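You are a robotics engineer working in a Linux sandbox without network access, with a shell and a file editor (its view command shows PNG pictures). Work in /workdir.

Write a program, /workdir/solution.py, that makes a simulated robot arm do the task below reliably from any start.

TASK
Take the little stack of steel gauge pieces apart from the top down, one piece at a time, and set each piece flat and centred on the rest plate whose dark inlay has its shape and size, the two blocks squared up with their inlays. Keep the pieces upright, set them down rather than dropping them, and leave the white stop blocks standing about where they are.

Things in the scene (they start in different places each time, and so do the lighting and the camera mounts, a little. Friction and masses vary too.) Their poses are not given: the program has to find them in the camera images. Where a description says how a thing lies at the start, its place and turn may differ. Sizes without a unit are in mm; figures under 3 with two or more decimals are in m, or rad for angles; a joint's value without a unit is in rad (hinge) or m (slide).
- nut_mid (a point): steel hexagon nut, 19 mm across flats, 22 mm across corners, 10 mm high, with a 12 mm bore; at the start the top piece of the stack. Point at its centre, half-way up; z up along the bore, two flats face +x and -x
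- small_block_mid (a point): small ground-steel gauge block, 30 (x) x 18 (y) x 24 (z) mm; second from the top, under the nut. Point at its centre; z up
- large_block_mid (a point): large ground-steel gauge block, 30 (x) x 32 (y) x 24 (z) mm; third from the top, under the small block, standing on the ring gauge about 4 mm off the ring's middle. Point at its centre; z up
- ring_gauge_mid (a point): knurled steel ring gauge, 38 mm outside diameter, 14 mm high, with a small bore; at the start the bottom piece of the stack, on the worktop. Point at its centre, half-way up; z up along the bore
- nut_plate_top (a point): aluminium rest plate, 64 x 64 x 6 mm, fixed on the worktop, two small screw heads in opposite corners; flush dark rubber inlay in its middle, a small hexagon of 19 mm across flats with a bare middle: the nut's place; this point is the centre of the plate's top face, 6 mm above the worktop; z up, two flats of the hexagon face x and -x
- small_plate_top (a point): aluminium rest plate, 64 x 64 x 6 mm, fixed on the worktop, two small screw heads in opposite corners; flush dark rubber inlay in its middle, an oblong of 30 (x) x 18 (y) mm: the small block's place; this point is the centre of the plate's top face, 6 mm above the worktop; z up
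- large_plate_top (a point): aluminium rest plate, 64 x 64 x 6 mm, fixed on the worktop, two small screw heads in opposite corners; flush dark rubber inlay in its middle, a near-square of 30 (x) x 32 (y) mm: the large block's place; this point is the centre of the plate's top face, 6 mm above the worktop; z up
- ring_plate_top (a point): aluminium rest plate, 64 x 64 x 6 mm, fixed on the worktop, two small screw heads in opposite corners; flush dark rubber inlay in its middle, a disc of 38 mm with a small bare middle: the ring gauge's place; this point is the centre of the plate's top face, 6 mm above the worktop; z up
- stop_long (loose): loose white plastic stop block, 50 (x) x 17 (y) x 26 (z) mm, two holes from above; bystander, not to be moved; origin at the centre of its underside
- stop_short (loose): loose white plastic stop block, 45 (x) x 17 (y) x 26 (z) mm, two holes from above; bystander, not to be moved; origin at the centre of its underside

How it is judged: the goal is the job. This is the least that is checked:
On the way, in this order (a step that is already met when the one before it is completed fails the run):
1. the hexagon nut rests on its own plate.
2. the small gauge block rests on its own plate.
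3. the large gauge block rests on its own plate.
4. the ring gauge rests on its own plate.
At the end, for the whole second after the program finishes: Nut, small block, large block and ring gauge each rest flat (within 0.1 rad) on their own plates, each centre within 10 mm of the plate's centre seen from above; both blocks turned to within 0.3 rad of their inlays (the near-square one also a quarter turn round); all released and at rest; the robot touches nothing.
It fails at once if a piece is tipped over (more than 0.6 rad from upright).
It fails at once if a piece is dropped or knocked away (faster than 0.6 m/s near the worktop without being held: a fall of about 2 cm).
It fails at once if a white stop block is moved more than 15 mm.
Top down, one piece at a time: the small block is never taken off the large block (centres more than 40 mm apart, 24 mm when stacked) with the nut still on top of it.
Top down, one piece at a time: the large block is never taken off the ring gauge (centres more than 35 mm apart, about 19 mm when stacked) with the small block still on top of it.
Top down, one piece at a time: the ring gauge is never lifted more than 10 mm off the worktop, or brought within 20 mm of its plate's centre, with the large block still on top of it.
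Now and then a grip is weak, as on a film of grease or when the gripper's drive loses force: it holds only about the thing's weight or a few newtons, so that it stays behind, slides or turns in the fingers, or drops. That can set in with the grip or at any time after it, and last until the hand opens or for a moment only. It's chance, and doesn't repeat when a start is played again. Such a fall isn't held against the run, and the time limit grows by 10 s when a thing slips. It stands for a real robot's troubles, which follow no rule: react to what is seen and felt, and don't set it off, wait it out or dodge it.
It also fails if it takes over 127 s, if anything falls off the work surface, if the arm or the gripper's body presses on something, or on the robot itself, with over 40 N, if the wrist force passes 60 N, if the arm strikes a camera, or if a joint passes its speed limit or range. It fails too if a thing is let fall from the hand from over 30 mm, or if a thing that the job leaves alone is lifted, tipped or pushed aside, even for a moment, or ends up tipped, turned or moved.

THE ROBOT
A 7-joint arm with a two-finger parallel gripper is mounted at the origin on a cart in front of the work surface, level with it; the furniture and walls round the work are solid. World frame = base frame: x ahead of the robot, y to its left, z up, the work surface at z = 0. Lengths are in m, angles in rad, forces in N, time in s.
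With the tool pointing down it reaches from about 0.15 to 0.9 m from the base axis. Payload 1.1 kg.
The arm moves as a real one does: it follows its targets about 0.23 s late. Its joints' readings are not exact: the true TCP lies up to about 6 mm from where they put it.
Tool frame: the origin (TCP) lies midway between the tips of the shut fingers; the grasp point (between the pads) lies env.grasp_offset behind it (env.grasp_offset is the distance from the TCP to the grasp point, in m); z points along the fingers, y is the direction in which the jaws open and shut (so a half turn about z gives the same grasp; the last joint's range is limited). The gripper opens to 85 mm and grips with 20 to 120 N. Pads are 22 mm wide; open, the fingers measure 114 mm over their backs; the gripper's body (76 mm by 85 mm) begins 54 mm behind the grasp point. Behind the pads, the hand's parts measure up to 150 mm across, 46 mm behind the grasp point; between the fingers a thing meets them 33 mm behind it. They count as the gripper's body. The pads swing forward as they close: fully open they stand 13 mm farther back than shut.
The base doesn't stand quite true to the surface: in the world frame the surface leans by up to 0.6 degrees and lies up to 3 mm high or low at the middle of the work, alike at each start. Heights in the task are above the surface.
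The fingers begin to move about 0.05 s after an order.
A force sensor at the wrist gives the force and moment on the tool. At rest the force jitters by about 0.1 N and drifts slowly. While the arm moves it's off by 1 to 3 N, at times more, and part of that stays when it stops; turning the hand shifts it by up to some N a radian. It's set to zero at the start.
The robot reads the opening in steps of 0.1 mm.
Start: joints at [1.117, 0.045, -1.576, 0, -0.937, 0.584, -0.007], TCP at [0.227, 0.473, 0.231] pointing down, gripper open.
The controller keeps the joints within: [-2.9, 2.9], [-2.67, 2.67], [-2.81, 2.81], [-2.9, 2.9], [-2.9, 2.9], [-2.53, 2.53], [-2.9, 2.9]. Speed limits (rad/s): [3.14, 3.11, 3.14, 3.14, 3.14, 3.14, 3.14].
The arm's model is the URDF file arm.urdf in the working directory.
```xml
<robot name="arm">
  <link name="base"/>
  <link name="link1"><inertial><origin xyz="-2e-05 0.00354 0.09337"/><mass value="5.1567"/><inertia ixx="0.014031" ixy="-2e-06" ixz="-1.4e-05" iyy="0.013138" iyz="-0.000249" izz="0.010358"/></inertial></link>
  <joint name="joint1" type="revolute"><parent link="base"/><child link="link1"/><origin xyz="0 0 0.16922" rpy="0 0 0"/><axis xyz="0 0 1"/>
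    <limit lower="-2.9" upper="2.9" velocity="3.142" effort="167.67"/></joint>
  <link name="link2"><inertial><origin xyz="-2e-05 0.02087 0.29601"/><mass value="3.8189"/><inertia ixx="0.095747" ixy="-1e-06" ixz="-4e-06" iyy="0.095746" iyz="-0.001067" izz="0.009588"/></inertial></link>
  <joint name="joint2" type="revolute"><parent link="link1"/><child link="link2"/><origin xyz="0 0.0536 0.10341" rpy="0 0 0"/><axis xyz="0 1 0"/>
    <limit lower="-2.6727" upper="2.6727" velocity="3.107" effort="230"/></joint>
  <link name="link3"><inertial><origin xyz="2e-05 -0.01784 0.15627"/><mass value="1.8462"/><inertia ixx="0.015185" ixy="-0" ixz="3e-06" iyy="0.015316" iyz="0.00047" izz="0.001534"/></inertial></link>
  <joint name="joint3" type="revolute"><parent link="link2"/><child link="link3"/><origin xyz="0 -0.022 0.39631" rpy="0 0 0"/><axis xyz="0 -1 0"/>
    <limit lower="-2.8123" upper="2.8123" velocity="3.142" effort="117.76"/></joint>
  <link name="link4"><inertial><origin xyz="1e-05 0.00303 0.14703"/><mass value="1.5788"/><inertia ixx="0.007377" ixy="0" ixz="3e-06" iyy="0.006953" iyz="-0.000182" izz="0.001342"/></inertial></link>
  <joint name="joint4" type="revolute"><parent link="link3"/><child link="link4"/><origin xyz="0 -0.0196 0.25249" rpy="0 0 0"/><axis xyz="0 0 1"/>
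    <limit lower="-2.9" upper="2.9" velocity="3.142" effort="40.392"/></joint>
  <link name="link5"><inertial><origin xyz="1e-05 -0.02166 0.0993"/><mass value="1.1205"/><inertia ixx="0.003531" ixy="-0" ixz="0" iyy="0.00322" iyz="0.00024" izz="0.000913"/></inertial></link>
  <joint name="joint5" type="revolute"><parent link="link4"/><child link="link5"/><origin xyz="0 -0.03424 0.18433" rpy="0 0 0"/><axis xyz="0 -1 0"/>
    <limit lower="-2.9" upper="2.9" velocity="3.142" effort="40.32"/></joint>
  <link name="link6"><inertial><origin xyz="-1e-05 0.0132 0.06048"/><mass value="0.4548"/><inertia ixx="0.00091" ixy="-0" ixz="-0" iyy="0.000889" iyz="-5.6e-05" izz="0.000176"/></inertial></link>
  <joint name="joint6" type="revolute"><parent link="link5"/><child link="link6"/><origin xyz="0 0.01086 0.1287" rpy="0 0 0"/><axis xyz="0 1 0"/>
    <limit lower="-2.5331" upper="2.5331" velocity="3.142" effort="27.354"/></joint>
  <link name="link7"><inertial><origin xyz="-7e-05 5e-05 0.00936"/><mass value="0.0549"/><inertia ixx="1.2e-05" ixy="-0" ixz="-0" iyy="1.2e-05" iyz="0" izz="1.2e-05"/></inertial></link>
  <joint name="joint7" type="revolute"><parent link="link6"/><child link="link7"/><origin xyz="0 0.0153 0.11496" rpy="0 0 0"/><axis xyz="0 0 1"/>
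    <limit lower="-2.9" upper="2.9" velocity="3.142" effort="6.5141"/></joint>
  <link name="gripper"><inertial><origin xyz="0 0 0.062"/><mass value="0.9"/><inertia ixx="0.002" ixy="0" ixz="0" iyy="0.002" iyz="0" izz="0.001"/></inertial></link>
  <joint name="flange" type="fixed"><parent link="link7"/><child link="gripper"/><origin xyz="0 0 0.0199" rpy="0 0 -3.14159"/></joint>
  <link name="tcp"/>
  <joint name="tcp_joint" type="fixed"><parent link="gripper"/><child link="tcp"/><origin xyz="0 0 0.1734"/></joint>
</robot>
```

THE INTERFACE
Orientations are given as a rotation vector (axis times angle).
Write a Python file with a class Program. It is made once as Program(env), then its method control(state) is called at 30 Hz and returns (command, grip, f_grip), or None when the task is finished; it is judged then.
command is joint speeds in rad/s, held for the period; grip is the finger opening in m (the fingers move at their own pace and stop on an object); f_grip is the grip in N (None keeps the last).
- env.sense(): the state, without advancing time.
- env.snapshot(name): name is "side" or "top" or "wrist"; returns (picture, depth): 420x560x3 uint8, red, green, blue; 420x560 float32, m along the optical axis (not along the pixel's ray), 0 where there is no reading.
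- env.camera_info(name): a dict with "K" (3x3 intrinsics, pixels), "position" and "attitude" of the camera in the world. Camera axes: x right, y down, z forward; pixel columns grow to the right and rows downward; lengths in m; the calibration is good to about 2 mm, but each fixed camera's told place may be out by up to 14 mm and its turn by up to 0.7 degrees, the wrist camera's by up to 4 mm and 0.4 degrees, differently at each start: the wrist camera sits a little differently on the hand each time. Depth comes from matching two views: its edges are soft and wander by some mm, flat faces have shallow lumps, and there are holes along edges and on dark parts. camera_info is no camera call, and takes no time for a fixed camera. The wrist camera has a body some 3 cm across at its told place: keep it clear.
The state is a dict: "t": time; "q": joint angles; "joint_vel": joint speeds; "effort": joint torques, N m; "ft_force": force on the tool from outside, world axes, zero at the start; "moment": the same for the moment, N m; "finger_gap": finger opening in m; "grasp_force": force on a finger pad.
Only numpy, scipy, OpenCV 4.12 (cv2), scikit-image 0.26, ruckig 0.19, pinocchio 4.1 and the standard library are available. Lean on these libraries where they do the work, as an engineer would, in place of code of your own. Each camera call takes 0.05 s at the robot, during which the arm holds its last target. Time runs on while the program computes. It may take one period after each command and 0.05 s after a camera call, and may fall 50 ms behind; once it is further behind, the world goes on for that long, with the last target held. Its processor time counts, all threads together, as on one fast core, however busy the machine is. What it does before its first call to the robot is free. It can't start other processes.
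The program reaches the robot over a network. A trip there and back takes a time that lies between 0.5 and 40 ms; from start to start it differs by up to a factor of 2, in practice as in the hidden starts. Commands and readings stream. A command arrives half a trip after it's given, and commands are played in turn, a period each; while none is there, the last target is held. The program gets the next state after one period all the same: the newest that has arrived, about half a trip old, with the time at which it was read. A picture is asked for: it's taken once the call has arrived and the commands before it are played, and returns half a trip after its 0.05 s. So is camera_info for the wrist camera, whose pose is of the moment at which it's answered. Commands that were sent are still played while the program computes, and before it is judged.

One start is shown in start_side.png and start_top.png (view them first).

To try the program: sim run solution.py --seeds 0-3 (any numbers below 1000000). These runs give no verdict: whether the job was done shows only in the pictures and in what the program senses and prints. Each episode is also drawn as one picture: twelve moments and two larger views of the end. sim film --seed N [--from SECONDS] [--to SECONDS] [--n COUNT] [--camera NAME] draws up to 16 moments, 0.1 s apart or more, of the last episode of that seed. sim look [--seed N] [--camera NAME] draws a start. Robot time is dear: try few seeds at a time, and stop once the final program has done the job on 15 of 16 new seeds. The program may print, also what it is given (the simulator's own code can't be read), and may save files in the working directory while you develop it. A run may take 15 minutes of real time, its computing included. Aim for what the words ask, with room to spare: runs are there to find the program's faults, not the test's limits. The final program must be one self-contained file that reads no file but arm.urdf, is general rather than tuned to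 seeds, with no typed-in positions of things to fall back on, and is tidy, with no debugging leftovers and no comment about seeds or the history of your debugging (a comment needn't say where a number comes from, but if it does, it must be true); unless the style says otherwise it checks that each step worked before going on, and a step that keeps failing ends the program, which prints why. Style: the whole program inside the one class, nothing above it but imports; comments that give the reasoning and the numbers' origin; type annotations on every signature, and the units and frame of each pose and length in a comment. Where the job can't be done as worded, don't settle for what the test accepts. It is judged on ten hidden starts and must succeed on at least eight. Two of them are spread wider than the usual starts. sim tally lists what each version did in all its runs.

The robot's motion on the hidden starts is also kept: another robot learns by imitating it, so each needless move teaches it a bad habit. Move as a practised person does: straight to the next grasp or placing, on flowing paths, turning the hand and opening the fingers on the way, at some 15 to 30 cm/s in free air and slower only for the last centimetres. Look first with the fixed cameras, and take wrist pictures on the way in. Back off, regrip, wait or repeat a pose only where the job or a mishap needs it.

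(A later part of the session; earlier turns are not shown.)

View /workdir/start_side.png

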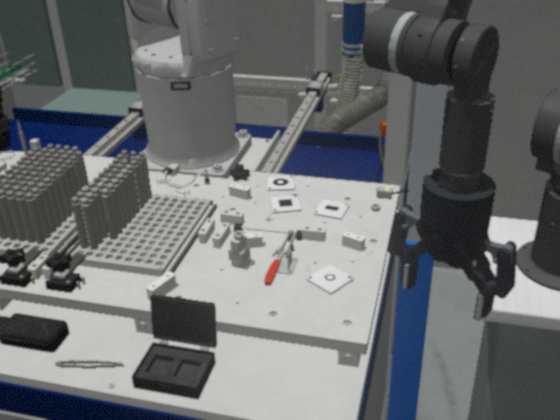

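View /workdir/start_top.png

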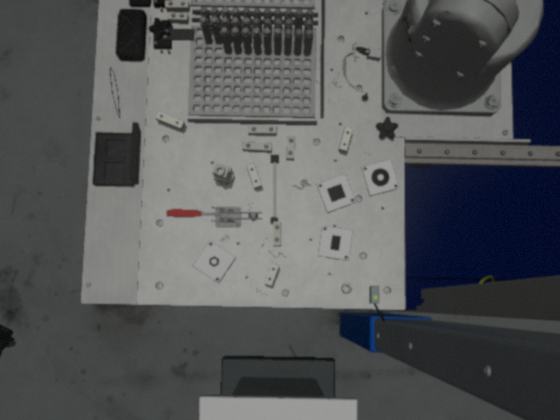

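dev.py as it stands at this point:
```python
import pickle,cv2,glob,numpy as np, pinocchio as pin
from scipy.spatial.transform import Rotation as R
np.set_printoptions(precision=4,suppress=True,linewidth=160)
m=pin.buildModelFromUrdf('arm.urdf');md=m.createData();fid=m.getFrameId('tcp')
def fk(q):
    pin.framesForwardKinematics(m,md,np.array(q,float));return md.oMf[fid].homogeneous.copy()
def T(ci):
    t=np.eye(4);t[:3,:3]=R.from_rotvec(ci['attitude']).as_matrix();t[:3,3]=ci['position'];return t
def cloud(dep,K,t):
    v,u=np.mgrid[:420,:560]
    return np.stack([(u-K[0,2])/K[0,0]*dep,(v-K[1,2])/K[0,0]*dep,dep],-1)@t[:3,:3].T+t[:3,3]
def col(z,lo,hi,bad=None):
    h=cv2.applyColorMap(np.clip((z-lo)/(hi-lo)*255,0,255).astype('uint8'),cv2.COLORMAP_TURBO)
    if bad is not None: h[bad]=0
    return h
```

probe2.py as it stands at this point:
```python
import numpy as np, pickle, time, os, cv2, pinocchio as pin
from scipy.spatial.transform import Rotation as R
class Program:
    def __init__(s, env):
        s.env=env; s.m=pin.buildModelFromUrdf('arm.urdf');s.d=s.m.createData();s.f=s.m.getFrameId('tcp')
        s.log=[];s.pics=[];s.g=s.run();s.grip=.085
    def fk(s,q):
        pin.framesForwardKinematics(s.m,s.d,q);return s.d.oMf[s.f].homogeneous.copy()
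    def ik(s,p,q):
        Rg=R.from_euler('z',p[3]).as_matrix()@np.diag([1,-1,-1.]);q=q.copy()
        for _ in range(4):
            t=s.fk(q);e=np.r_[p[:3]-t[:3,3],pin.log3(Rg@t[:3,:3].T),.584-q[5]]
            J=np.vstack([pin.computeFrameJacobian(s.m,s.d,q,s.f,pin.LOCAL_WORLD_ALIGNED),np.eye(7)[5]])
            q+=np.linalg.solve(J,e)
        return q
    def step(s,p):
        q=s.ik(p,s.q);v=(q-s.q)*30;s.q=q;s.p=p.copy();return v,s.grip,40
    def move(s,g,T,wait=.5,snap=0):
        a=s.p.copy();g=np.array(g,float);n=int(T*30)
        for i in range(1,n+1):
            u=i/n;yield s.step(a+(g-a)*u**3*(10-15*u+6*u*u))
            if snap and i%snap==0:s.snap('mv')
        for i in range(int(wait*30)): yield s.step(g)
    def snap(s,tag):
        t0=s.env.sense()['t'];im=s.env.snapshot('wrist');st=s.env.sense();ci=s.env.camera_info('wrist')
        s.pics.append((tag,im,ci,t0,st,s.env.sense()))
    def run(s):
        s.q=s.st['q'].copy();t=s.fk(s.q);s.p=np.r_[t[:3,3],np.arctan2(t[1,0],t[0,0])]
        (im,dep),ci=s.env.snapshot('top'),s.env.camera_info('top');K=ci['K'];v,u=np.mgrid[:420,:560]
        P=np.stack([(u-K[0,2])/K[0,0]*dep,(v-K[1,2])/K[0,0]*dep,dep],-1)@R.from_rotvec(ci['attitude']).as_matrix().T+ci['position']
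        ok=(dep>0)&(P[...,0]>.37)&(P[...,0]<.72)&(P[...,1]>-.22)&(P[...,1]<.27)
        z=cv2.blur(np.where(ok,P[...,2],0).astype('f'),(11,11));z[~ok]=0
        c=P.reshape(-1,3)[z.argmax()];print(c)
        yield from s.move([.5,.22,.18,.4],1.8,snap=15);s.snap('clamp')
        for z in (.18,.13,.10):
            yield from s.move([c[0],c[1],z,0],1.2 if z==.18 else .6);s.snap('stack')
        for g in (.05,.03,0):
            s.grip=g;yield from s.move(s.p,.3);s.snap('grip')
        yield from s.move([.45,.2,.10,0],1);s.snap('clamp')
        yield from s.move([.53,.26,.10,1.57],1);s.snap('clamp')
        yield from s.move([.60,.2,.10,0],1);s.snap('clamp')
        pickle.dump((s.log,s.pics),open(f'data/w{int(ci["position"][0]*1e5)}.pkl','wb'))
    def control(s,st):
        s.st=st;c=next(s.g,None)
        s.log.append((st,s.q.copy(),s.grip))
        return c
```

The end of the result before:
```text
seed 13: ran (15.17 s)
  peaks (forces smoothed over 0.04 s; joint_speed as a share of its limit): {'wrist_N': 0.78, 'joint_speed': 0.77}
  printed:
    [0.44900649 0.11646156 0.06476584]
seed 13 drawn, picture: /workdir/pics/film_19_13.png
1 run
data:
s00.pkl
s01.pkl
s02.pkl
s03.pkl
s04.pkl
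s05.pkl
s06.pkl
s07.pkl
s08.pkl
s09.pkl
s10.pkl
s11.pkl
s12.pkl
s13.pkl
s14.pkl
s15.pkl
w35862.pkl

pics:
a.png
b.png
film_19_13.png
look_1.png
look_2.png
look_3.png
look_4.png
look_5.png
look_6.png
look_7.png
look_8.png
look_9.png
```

```bash
cd /workdir; python - <<'E'
from dev import *
log,pics=pickle.load(open('data/w35862.pkl','rb'))
o=[]
for tag,(im,dep),ci,t0,st,st2 in pics:
    print(tag,t0,st['t'],st2['t'],st['finger_gap'],(np.linalg.inv(fk(st2['q']))@T(ci))[:3,3],R.from_matrix((np.linalg.inv(fk(st2['q']))@T(ci))[:3,:3]).as_rotvec())
    P=cloud(dep,ci['K'],T(ci))
    o.append(np.hstack([im[...,::-1],col(P[...,2],-.01,.08,dep==0)]))
cv2.imwrite('pics/a.png',np.vstack([np.hstack([o[i],o[j]]) for i,j in ((2,3),(10,11),(12,9))]))
cv2.imwrite('pics/b.png',np.vstack([np.hstack([o[i],o[j]]) for i,j in ((4,5),(6,7),(8,9))]))
for st,q,g in log[60:135:2]: print(round(st['t'],3),fk(q)[:3,3],fk(st['q'])[:3,3],st['ft_force'])
for st,q,g in log[170:260:2]: print(round(st['t'],3),g,st['finger_gap'],st['grasp_force'])
E
```

View /workdir/pics/a.png

View /workdir/pics/b.png

```text
mv 0.55 0.6083 0.6083 0.08497199999999999 [ 0.0727 -0.0079 -0.1442] [-0.2256 -0.2246  1.5569]
mv 1.1083 1.1583 1.1583 0.08497199999999999 [ 0.0727 -0.0079 -0.1442] [-0.2256 -0.2246  1.5569]
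mv 1.6583 1.7167 1.7167 0.08497199999999999 [ 0.0727 -0.0079 -0.1442] [-0.2256 -0.2246  1.5569]
clamp 2.5167 2.5667 2.575 0.08497199999999999 [ 0.0727 -0.0079 -0.1442] [-0.2256 -0.2246  1.5569]
stack 4.275 4.325 4.325 0.08497199999999999 [ 0.0727 -0.0079 -0.1442] [-0.2256 -0.2246  1.5569]
stack 5.425 5.475 5.4833 0.08497199999999999 [ 0.0727 -0.0079 -0.1442] [-0.2256 -0.2246  1.5569]
stack 6.5833 6.6333 6.6333 0.08497199999999999 [ 0.0727 -0.0079 -0.1442] [-0.2256 -0.2246  1.5569]
grip 7.4333 7.4917 7.4917 0.049932 [ 0.0727 -0.0079 -0.1442] [-0.2256 -0.2246  1.5569]
grip 8.2917 8.3417 8.3417 0.02993 [ 0.0727 -0.0079 -0.1442] [-0.2256 -0.2246  1.5569]
grip 9.1417 9.2 9.2 0.0 [ 0.0727 -0.0079 -0.1442] [-0.2256 -0.2245  1.5569]
clamp 10.7 10.75 10.7583 0.0 [ 0.0727 -0.0079 -0.1442] [-0.2256 -0.2246  1.5569]
clamp 12.2583 12.3083 12.3083 0.0 [ 0.0727 -0.0079 -0.1442] [-0.2256 -0.2246  1.5569]
clamp 13.8083 13.8667 13.8667 0.0 [ 0.0727 -0.0079 -0.1442] [-0.2256 -0.2246  1.5569]
2.217 [0.5  0.22 0.18] [0.4986 0.2215 0.181 ] [ 0.6005  0.1054 -0.044 ]
2.283 [0.5  0.22 0.18] [0.4992 0.2211 0.1809] [ 0.6453  0.2815 -0.048 ]
2.35 [0.5  0.22 0.18] [0.4996 0.2208 0.1808] [ 0.627   0.4819 -0.422 ]
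2.417 [0.5  0.22 0.18] [0.4998 0.2207 0.1808] [ 0.377  -0.0112  0.0066]
2.483 [0.5  0.22 0.18] [0.5    0.2205 0.1808] [0.6157 0.4939 0.1808]
2.608 [0.4999 0.2198 0.18  ] [0.5001 0.2204 0.1808] [0.4754 0.6041 0.3454]
2.675 [0.4994 0.2188 0.18  ] [0.5002 0.2203 0.1807] [0.4819 0.2942 0.3135]
2.742 [0.4982 0.2163 0.18  ] [0.5002 0.2202 0.1807] [0.7271 0.6634 0.4141]
2.808 [0.4961 0.2121 0.18  ] [0.5004 0.22   0.1807] [0.4869 0.7725 0.4709]
2.875 [0.4931 0.206  0.18  ] [0.5008 0.2193 0.1808] [0.5996 0.8649 0.3161]
2.942 [0.4893 0.1983 0.18  ] [0.5007 0.2176 0.1806] [1.51   1.1143 0.4688]
3.008 [0.4848 0.1891 0.18  ] [0.4988 0.2139 0.1803] [-0.0276  1.1931  0.2584]
3.075 [0.4798 0.1789 0.18  ] [0.4957 0.2085 0.1802] [ 0.37    0.5727 -0.7345]
3.142 [0.4745 0.1682 0.18  ] [0.4921 0.2017 0.1803] [-1.6053  0.8029  1.5883]
3.208 [0.4692 0.1575 0.18  ] [0.488  0.1936 0.1806] [1.3693 0.2779 1.7376]
3.275 [0.4642 0.1474 0.18  ] [0.4835 0.1844 0.1808] [-0.1359  0.5548  1.1746]
3.342 [0.4597 0.1382 0.18  ] [0.4788 0.1747 0.1811] [-0.1162  0.4218 -0.4938]
3.408 [0.4559 0.1304 0.18  ] [0.4739 0.1646 0.1812] [ 0.2022  0.4632 -0.8842]
3.475 [0.4529 0.1244 0.18  ] [0.4692 0.1549 0.1813] [-0.7533  2.7854  0.1303]
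3.542 [0.4508 0.1201 0.18  ] [0.4649 0.1457 0.1814] [0.5683 0.7089 0.1697]
3.608 [0.4496 0.1177 0.18  ] [0.4611 0.1377 0.1814] [ 1.1323  1.1642 -0.1438]
3.675 [0.4491 0.1166 0.18  ] [0.4579 0.1311 0.1814] [ 1.0135  0.0858 -0.1433]
3.742 [0.449  0.1165 0.18  ] [0.4554 0.126  0.1813] [-0.3325  1.8376  0.9192]
3.808 [0.449  0.1165 0.18  ] [0.4537 0.1224 0.1812] [0.5855 0.5217 0.573 ]
3.875 [0.449  0.1165 0.18  ] [0.4523 0.1201 0.1811] [ 0.2002  0.5112 -0.8115]
3.942 [0.449  0.1165 0.18  ] [0.4513 0.1187 0.1809] [-0.0818  0.4284  0.5883]
4.008 [0.449  0.1165 0.18  ] [0.4507 0.118  0.1807] [0.7071 0.5432 0.0492]
4.075 [0.449  0.1165 0.18  ] [0.4503 0.1175 0.1806] [ 0.5862  0.7077 -0.2936]
4.142 [0.449  0.1165 0.18  ] [0.45   0.1173 0.1806] [ 0.9379  0.7454 -0.2116]
4.208 [0.449  0.1165 0.18  ] [0.4499 0.1171 0.1806] [ 0.487   0.7716 -0.021 ]
4.275 [0.449  0.1165 0.1799] [0.4497 0.117  0.1806] [0.4832 0.7802 0.2702]
4.392 [0.449  0.1165 0.1782] [0.4496 0.1168 0.1806] [1.0213 0.592  0.463 ]
4.458 [0.449  0.1165 0.1733] [0.4496 0.1167 0.1806] [0.7968 0.5087 0.5079]
4.525 [0.449  0.1165 0.1651] [0.4491 0.1166 0.18  ] [0.9597 0.8563 0.4643]
4.592 [0.449  0.1165 0.155 ] [0.4485 0.1164 0.1784] [0.477  0.4073 1.0283]
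4.658 [0.449  0.1165 0.1449] [0.4492 0.1166 0.1753] [ 0.6225  1.28   -0.3841]
4.725 [0.449  0.1165 0.1367] [0.4499 0.1167 0.1701] [ 0.2137 -0.2142  0.6886]
4.792 [0.449  0.1165 0.1318] [0.45   0.1168 0.1623] [0.008  0.4705 0.6835]
6.05 0.085 0.08497199999999999 0.0
6.117 0.085 0.08497199999999999 0.0
6.183 0.085 0.08497199999999999 0.0
6.25 0.085 0.08497199999999999 0.0
6.317 0.085 0.08497199999999999 0.0
6.383 0.085 0.08497199999999999 0.0
6.45 0.085 0.08497199999999999 0.0
6.517 0.085 0.08497199999999999 0.0
6.583 0.05 0.08497199999999999 0.0
6.7 0.05 0.083658 0.0
6.767 0.05 0.075044 0.0
6.833 0.05 0.065846 0.0
6.9 0.05 0.056064 0.0
6.967 0.05 0.050078 0.0
7.033 0.05 0.049932 0.0
7.1 0.05 0.049932 0.0
7.167 0.05 0.049932 0.0
7.233 0.05 0.049932 0.0
7.3 0.05 0.049932 0.0
7.367 0.05 0.049932 0.0
7.433 0.03 0.049932 0.0
7.558 0.03 0.048618 0.0
7.625 0.03 0.039273999999999996 0.0
7.692 0.03 0.030514 0.0
7.758 0.03 0.030076 0.0
7.825 0.03 0.02993 0.0
7.892 0.03 0.02993 0.0
7.958 0.03 0.02993 0.0
8.025 0.03 0.02993 0.0
8.092 0.03 0.02993 0.0
8.158 0.03 0.02993 0.0
8.225 0.03 0.02993 0.0
8.292 0 0.02993 0.0
8.408 0 0.028616 0.0
8.475 0 0.019126 0.0
8.542 0 0.009198 0.0
8.608 0 0.000584 0.0
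8.675 0 0.0 0.0
8.742 0 0.0 0.0
8.808 0 0.0 0.0
8.875 0 0.0 0.0
8.942 0 0.0 0.0
9.008 0 0.0 0.0
9.075 0 0.0 0.0
9.142 0 0.0 0.0
```

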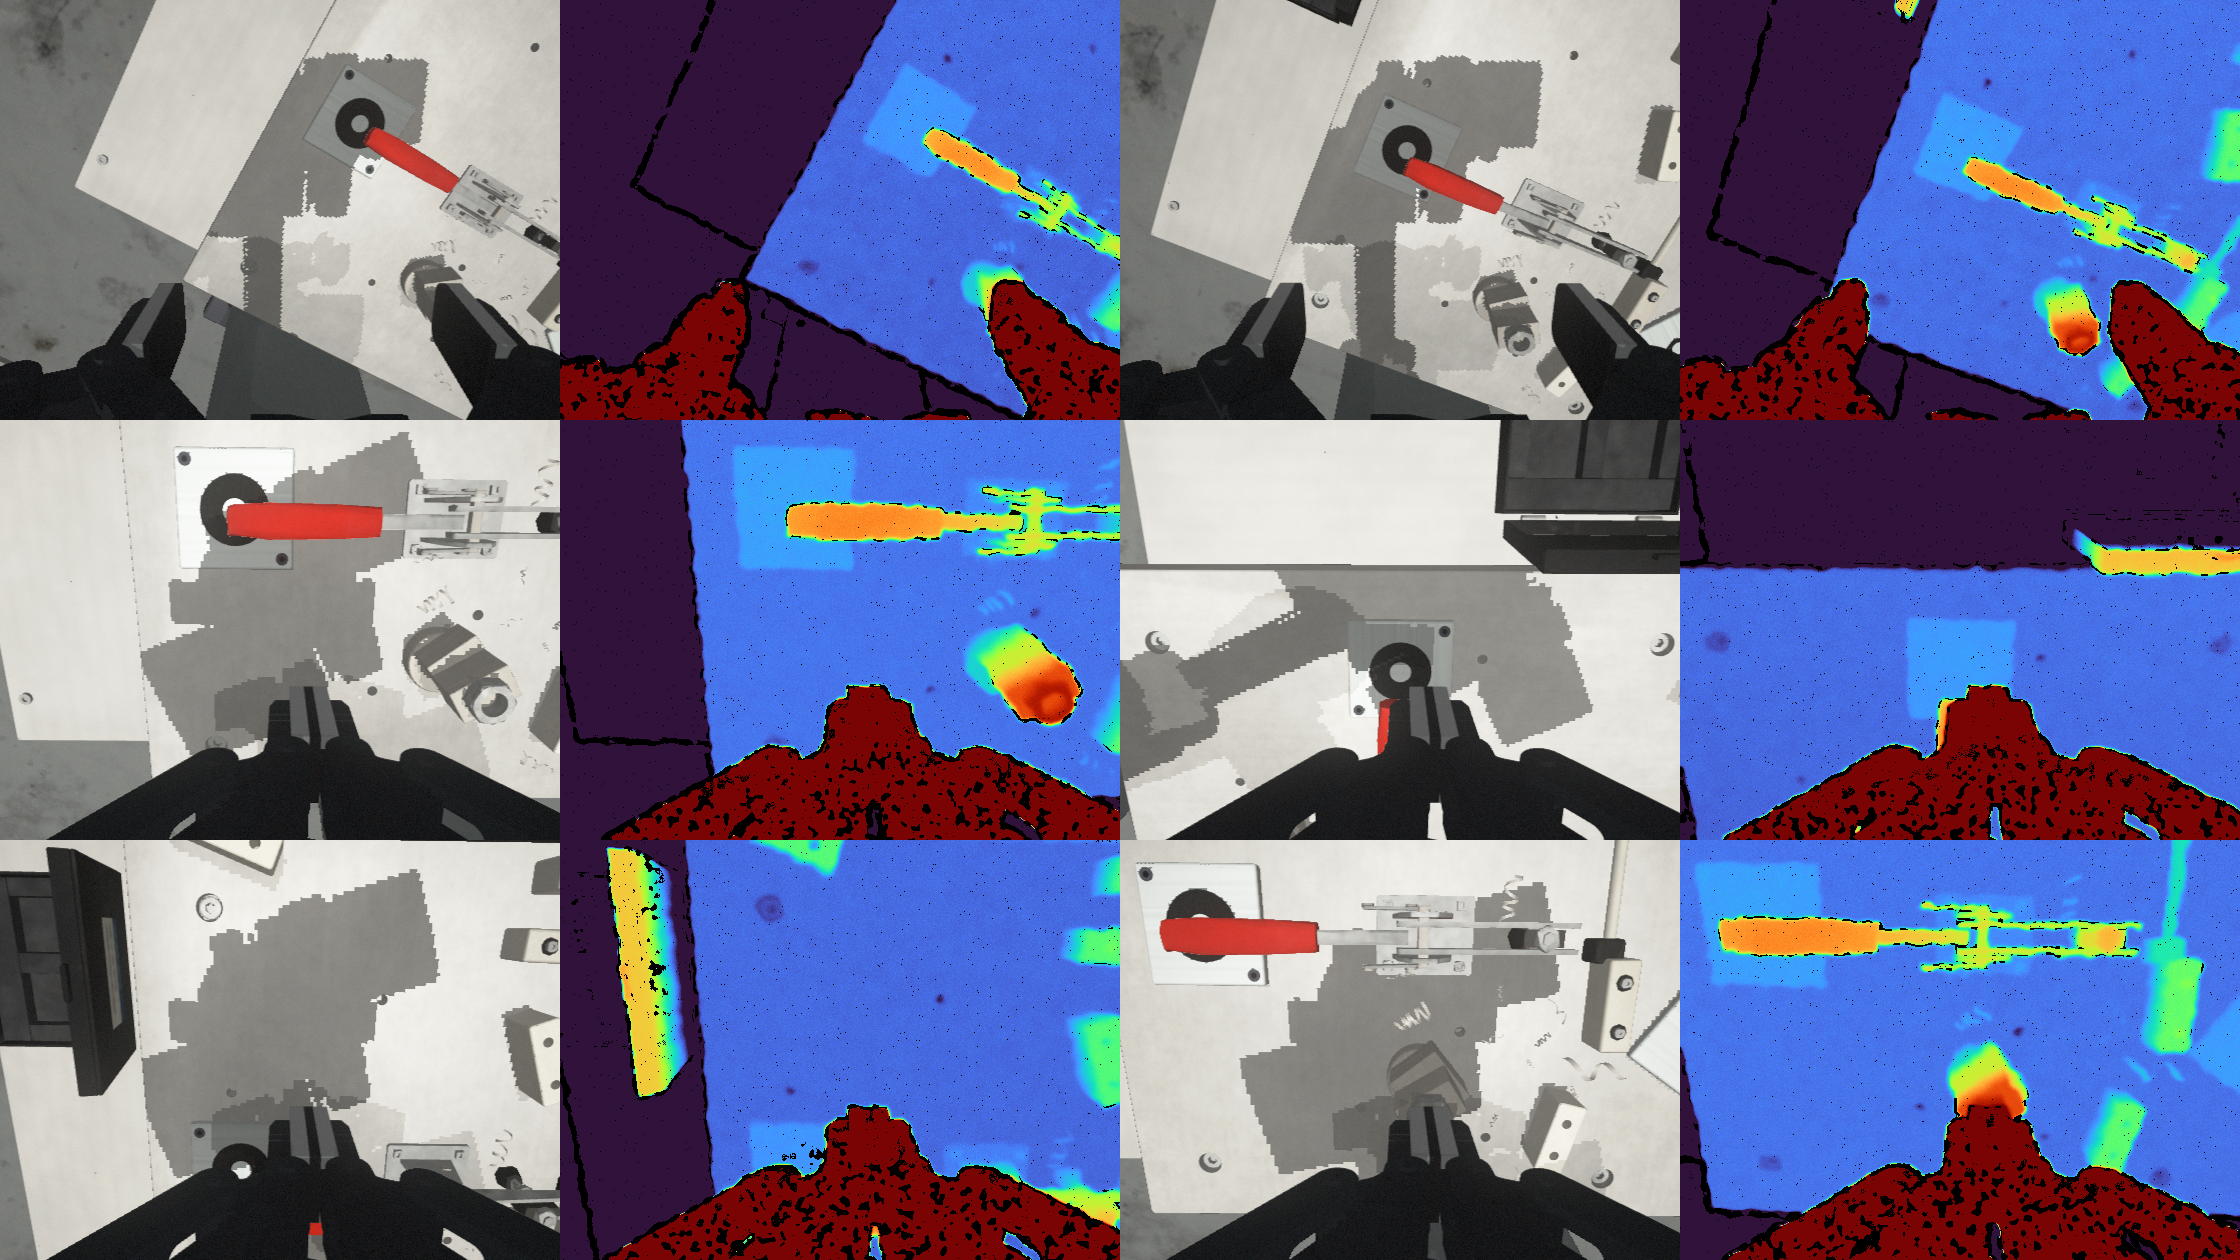

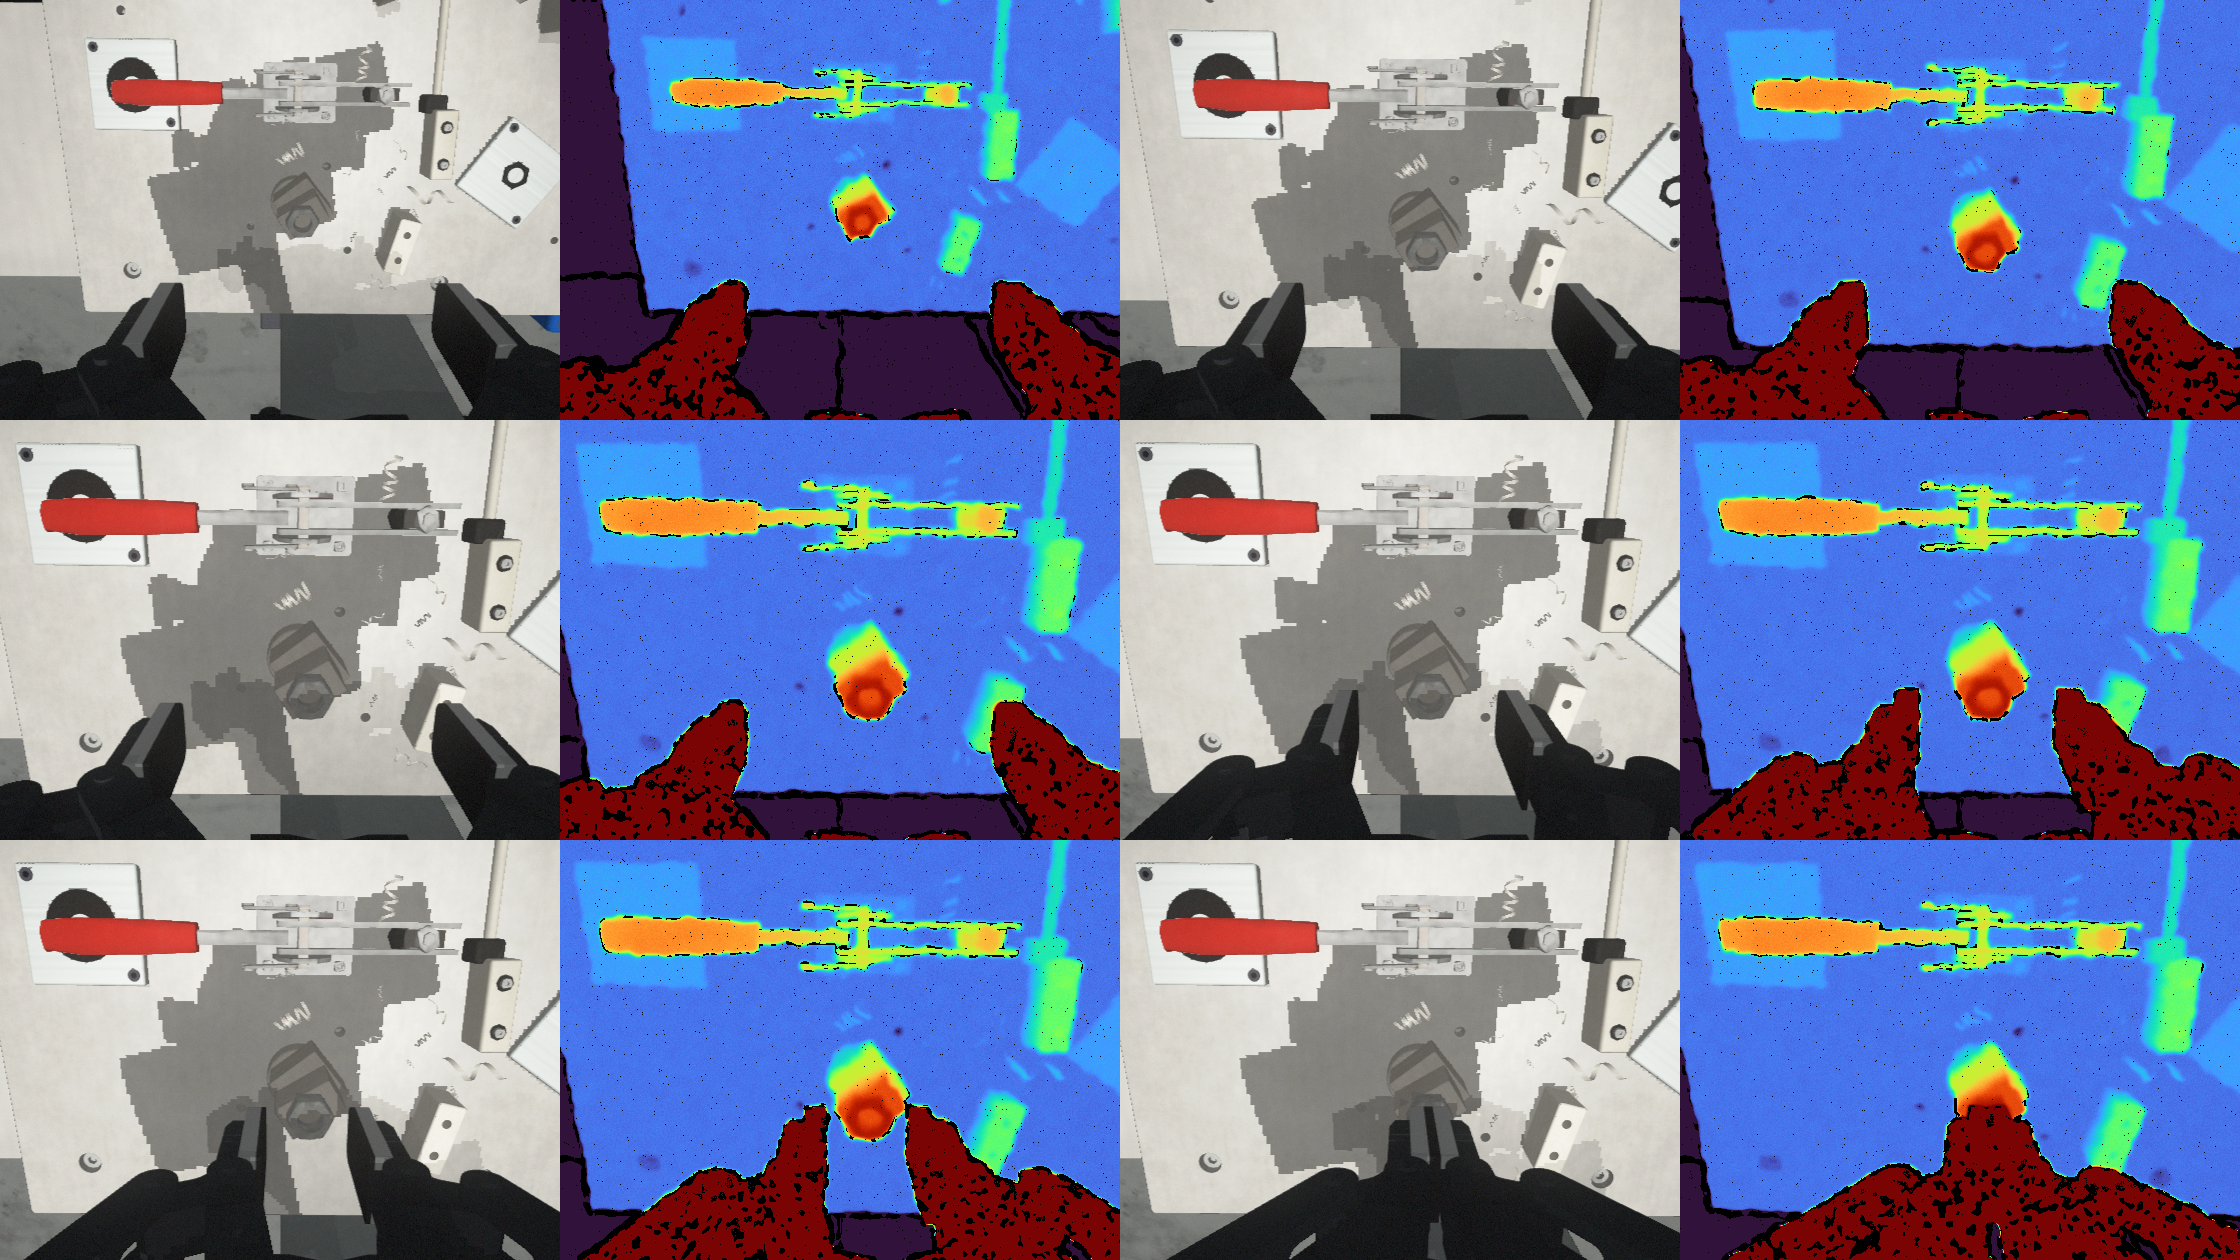

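```bash
cd /workdir; python - <<'E'
from dev import *
log,pics=pickle.load(open('data/w35862.pkl','rb'))
rows=[]
for k,zs in ((4,0),(5,0),(6,0),(10,0)):
    tag,(im,dep),ci,t0,st,st2=pics[k];t=T(ci);K=ci['K']
    P=cloud(dep,K,t)
    x,y=np.meshgrid(np.arange(.485,.405,-.0002),np.arange(.16,.08,-.0002),indexing='ij')
    p=(np.stack([x,y,0*x+.072],-1)-t[:3,3])@t[:3,:3]
    u=(p[...,0]/p[...,2]*K[0,0]+K[0,2]).astype('f');v=(p[...,1]/p[...,2]*K[0,0]+K[1,2]).astype('f')
    a=cv2.remap(im[...,::-1],u,v,cv2.INTER_CUBIC);a=np.clip((a.astype(int)-50)*3,0,255).astype('uint8')
    b=cv2.remap(col(P[...,2],.03,.08,dep==0),u,v,0)
    c=np.zeros_like(a);Q=P[dep>0];Q=Q[np.argsort(Q[:,2])]
    for q in Q[(abs(Q[:,0]-.445)<.04)&(abs(Q[:,1]-.12)<.04)&(Q[:,2]<.085)]: cv2.circle(c,(int((.16-q[1])/.0002),int((.485-q[0])/.0002)),1,col(np.array([[q[2]]]),.0,.08)[0,0].tolist(),-1)
    rows.append(np.vstack([a,b,c]))
    m_=(dep>0)&(abs(P[...,2])<.004);print(np.median(P[m_,2]),P[m_,2].std())
    red=(im[...,0]>1.6*im[...,1].astype(int))&(dep>0)
    print('handle',np.percentile(P[red&(P[...,2]>.04)],[1,50,99],axis=0).T.ravel())
cv2.imwrite('pics/a.png',np.hstack(rows))
# fingers in tool frame
o=[]
for k in (6,7,8,9):
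    tag,(im,dep),ci,t0,st,st2=pics[k];t=np.linalg.inv(fk(st2['q']))@T(ci)
    P=cloud(dep,ci['K'],t)[(dep>0)&(dep<.175)];P=P[np.argsort(P[:,0])]
    c=np.zeros((400,640,3),'uint8')
    cc=col(P[:,0][None],-.03,.03)[0]
    for q,k_ in zip(P,cc): cv2.circle(c,(int(320+q[1]*4000),int(360+q[2]*4000)),1,k_.tolist(),-1)
    c[::40,::3]=255;c[::3,::40]=255;o.append(c)
cv2.imwrite('pics/b.png',np.vstack([np.hstack(o[:2]),np.hstack(o[2:])]))
E
```

View /workdir/pics/a.png

View /workdir/pics/b.png

```text
0.002551130753852854 0.0008287391952132122
handle [0.4474 0.5196 0.5271 0.0725 0.1953 0.231  0.0419 0.0554 0.2516]
0.002392439922829337 0.0007932345218774114
handle [0.4569 0.5188 0.5263 0.0778 0.1946 0.2306 0.0418 0.0553 0.2014]
0.002456904890665884 0.0007496885307985393
handle [0.5103 0.5188 0.5261 0.162  0.1953 0.231  0.0415 0.0554 0.0583]
0.002652460579271043 0.000736295163801443
handle [0.5094 0.5179 0.5251 0.1631 0.198  0.2305 0.0417 0.0554 0.0581]
```

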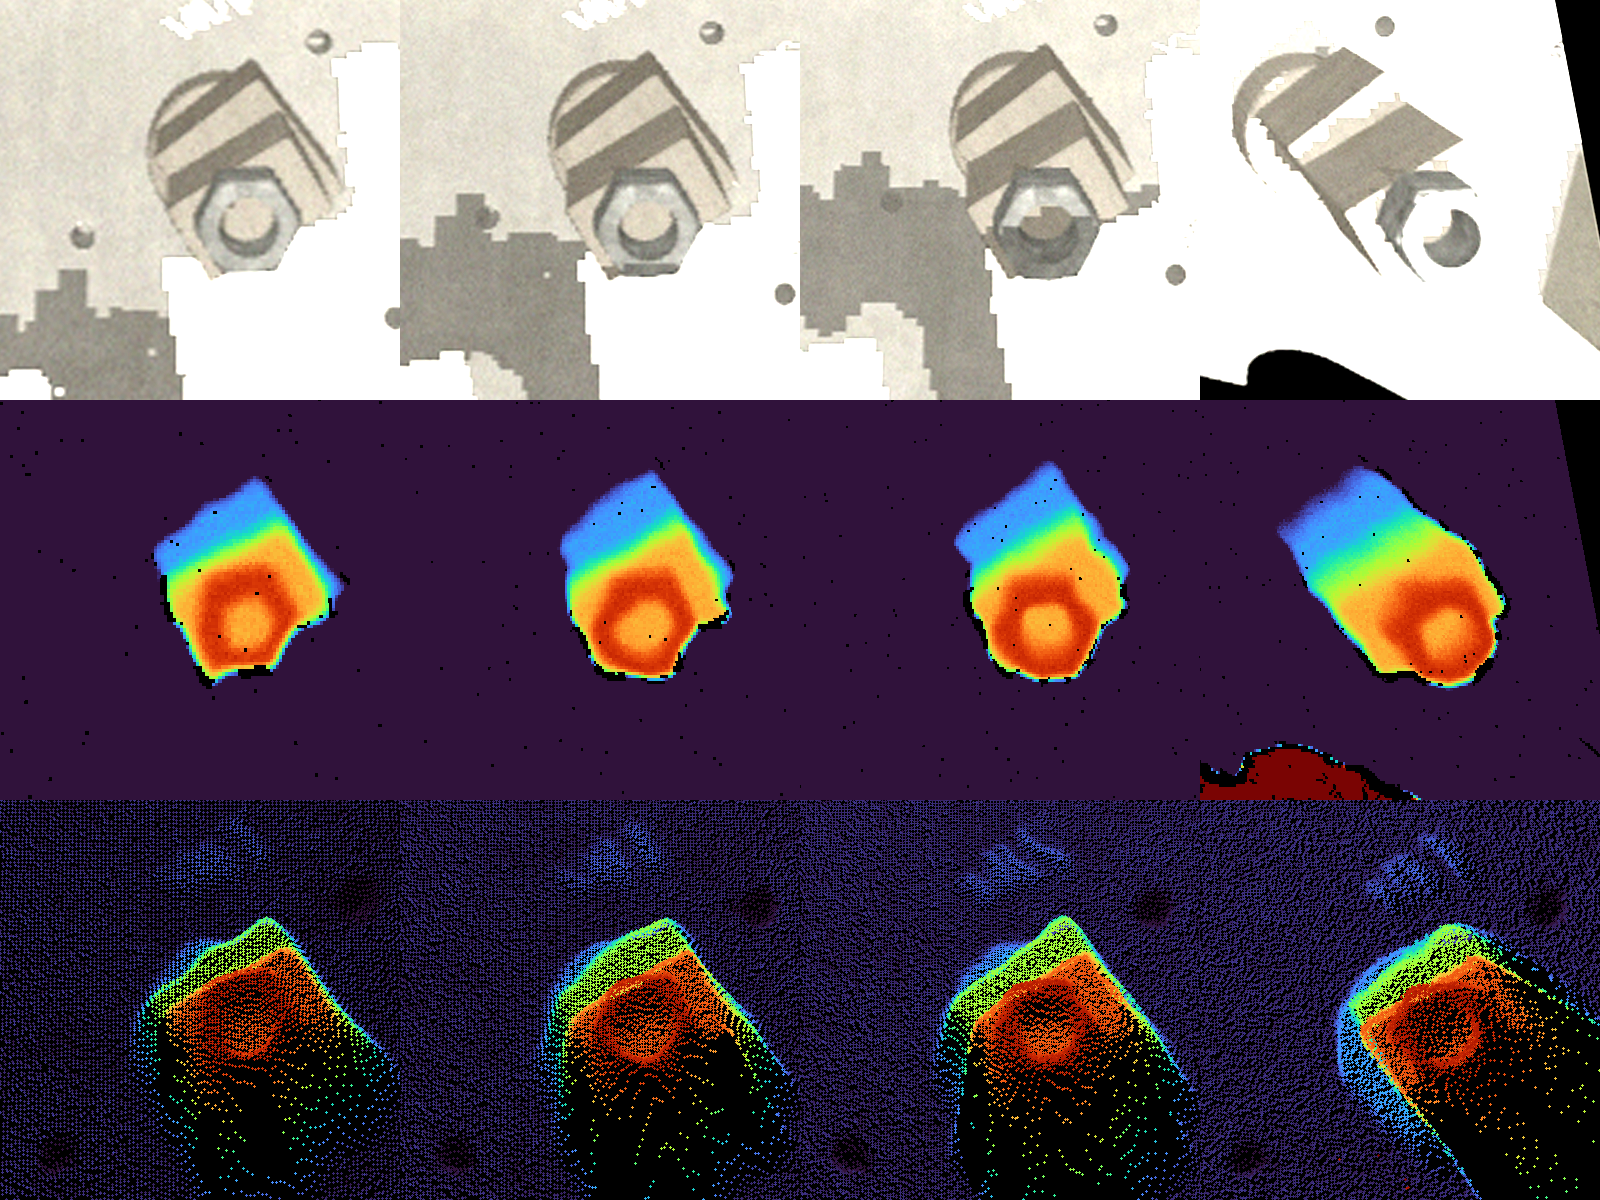

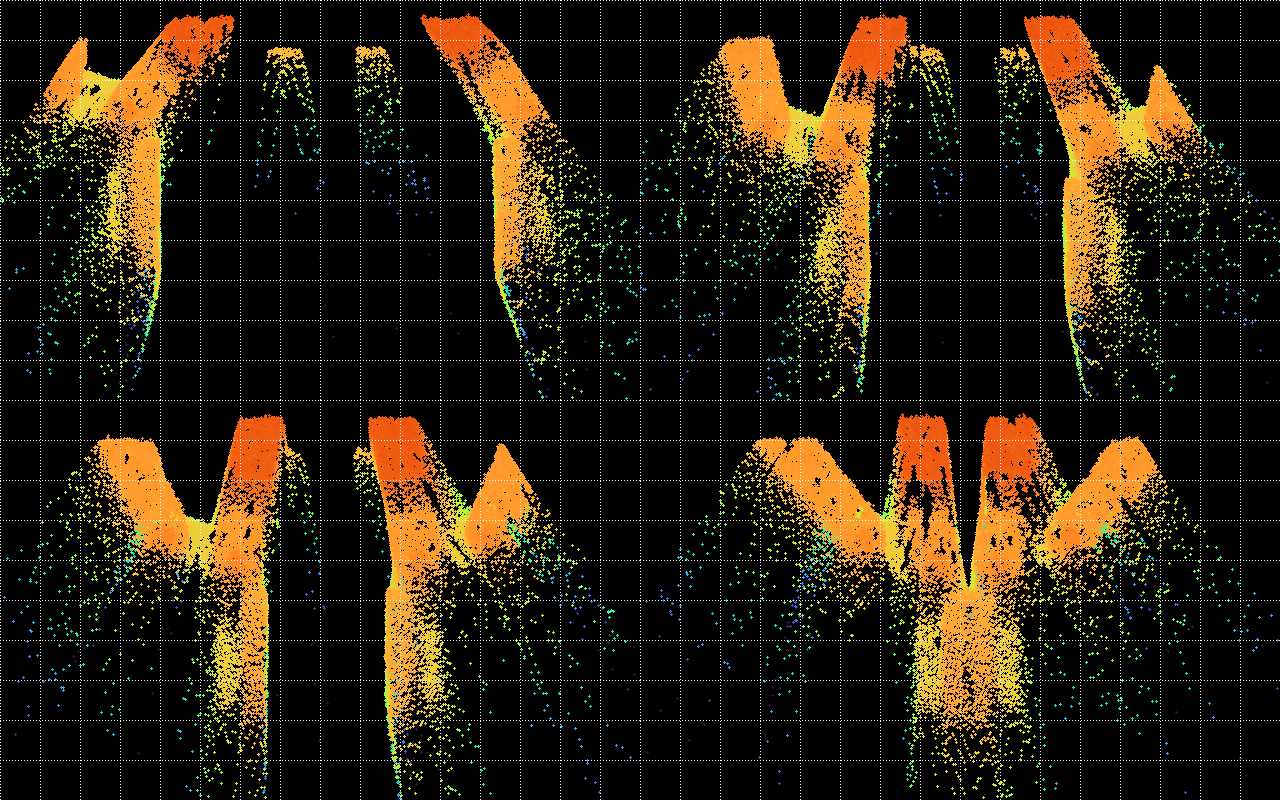

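```bash
cd /workdir; python - <<'E'
s=open('probe2.py').read()
a=s.index("        yield from s.move([.5,.22,.18,.4]");b=s.index("        pickle.dump")
s=s[:a]+'''        s.grip=0
        yield from s.move([.40,.235,.05,0],1.8);s.snap('clamp')
        yield from s.move([.44,.235,.07,0],.6,0)
        yield from s.move([.518,.21,.068,0],.8)
        yield from s.touch(.044)
        yield from s.move([.518,.21,.075,0],.5,0)
        yield from s.move([.60,.21,.075,0],.7,0)
        yield from s.move([.60,.21,.012,0],.7);s.snap('low')
        yield from s.touch(-.005)
        yield from s.move([.60,.21,.03,0],.5,0)
'''+s[b:].replace('data/w','data/t')
s+='''
    def touch(s,zmin):
        f0=s.st['ft_force'].copy();p=s.p.copy();hit=False
        while p[2]>zmin:
            p[2]-=.012/30;yield s.step(p)
            if s.st['ft_force'][2]-f0[2]>3: hit=True;break
        print('hit',hit,p[2],s.fk(s.st['q'])[2,3])
        for i in range(15):
            print(round(s.fk(s.st['q'])[2,3],5),(s.st['ft_force']-f0).round(1));yield s.step(p)
'''
open('probe3.py','w').write(s)
E
sim run probe3.py --seeds 13; python - <<'E'
from dev import *
log,pics=pickle.load(open('data/t35862.pkl','rb'))
o=[]
for tag,(im,dep),ci,t0,st,st2 in pics:
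    P=cloud(dep,ci['K'],T(ci));o.append(np.hstack([im[...,::-1],col(P[...,2],-.01,.08,dep==0)]))
    m_=(dep>0)&(abs(P[...,2])<.006);print(np.median(P[m_,2]))
d=pickle.load(open('data/s13.pkl','rb'))
o.append(cv2.resize(d['side'][0][0][200:320,150:374,::-1],None,fx=5,fy=5,interpolation=cv2.INTER_CUBIC))
cv2.imwrite('pics/a.png',np.vstack(o))
E
```

View /workdir/pics/a.png

```text
seed 13: ran (12.56 s)
  peaks (forces smoothed over 0.04 s; joint_speed as a share of its limit): {'wrist_N': 20.87, 'joint_speed': 0.2}
  printed:
    [0.44900649 0.11646156 0.06476584]
    hit True 0.04920000000000012 0.05262667872440821
    0.05263 [-2.6 -0.2  9.4]
    0.05259 [-4.3 -0.5 11.7]
    0.05259 [-5.  -0.8 12.1]
    0.05257 [-5.4 -1.  14.1]
    0.05255 [-5.7 -1.  15.8]
    0.05254 [-5.8 -1.5 16.5]
    0.05253 [-6.4 -1.4 17.4]
    0.05253 [-6.5 -1.2 17.8]
    0.05252 [-7.1 -1.4 18.3]
    0.05252 [-7.  -1.4 18.8]
    0.05252 [-6.9 -1.5 19.1]
    0.05251 [-7.  -1.6 19. ]
    0.05251 [-7.3 -1.5 19.6]
    0.05251 [-7.2 -1.6 19.5]
    0.05251 [-7.2 -1.5 19.7]
    hit False -0.005199999999999997 -0.0019085734071064009
    -0.00191 [0.1 0.7 0.1]
    -0.00231 [-0.2  0.5  0.2]
    -0.00245 [-3.6 -0.6 14.2]
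    -0.00244 [-4.3 -0.4 12.2]
    -0.00243 [-5.1 -0.8 12.7]
    -0.00244 [-5.4 -1.  13. ]
    -0.00244 [-5.4 -0.8 12.7]
    -0.00243 [-5.6 -0.9 12.2]
    -0.00243 [-5.9 -0.9 12. ]
    -0.00244 [-5.6 -0.9 13.4]
    -0.00244 [-5.9 -1.  13.8]
    -0.00244 [-5.9 -0.8 13.7]
    -0.00244 [-6.1 -0.9 13.7]
    -0.00244 [-6.1 -0.9 13.9]
    -0.00244 [-6.2 -0.9 14. ]
seed 13 drawn, picture: /workdir/pics/film_20_13.png
1 run
0.0030881718242097844
0.0011134751866986314
```

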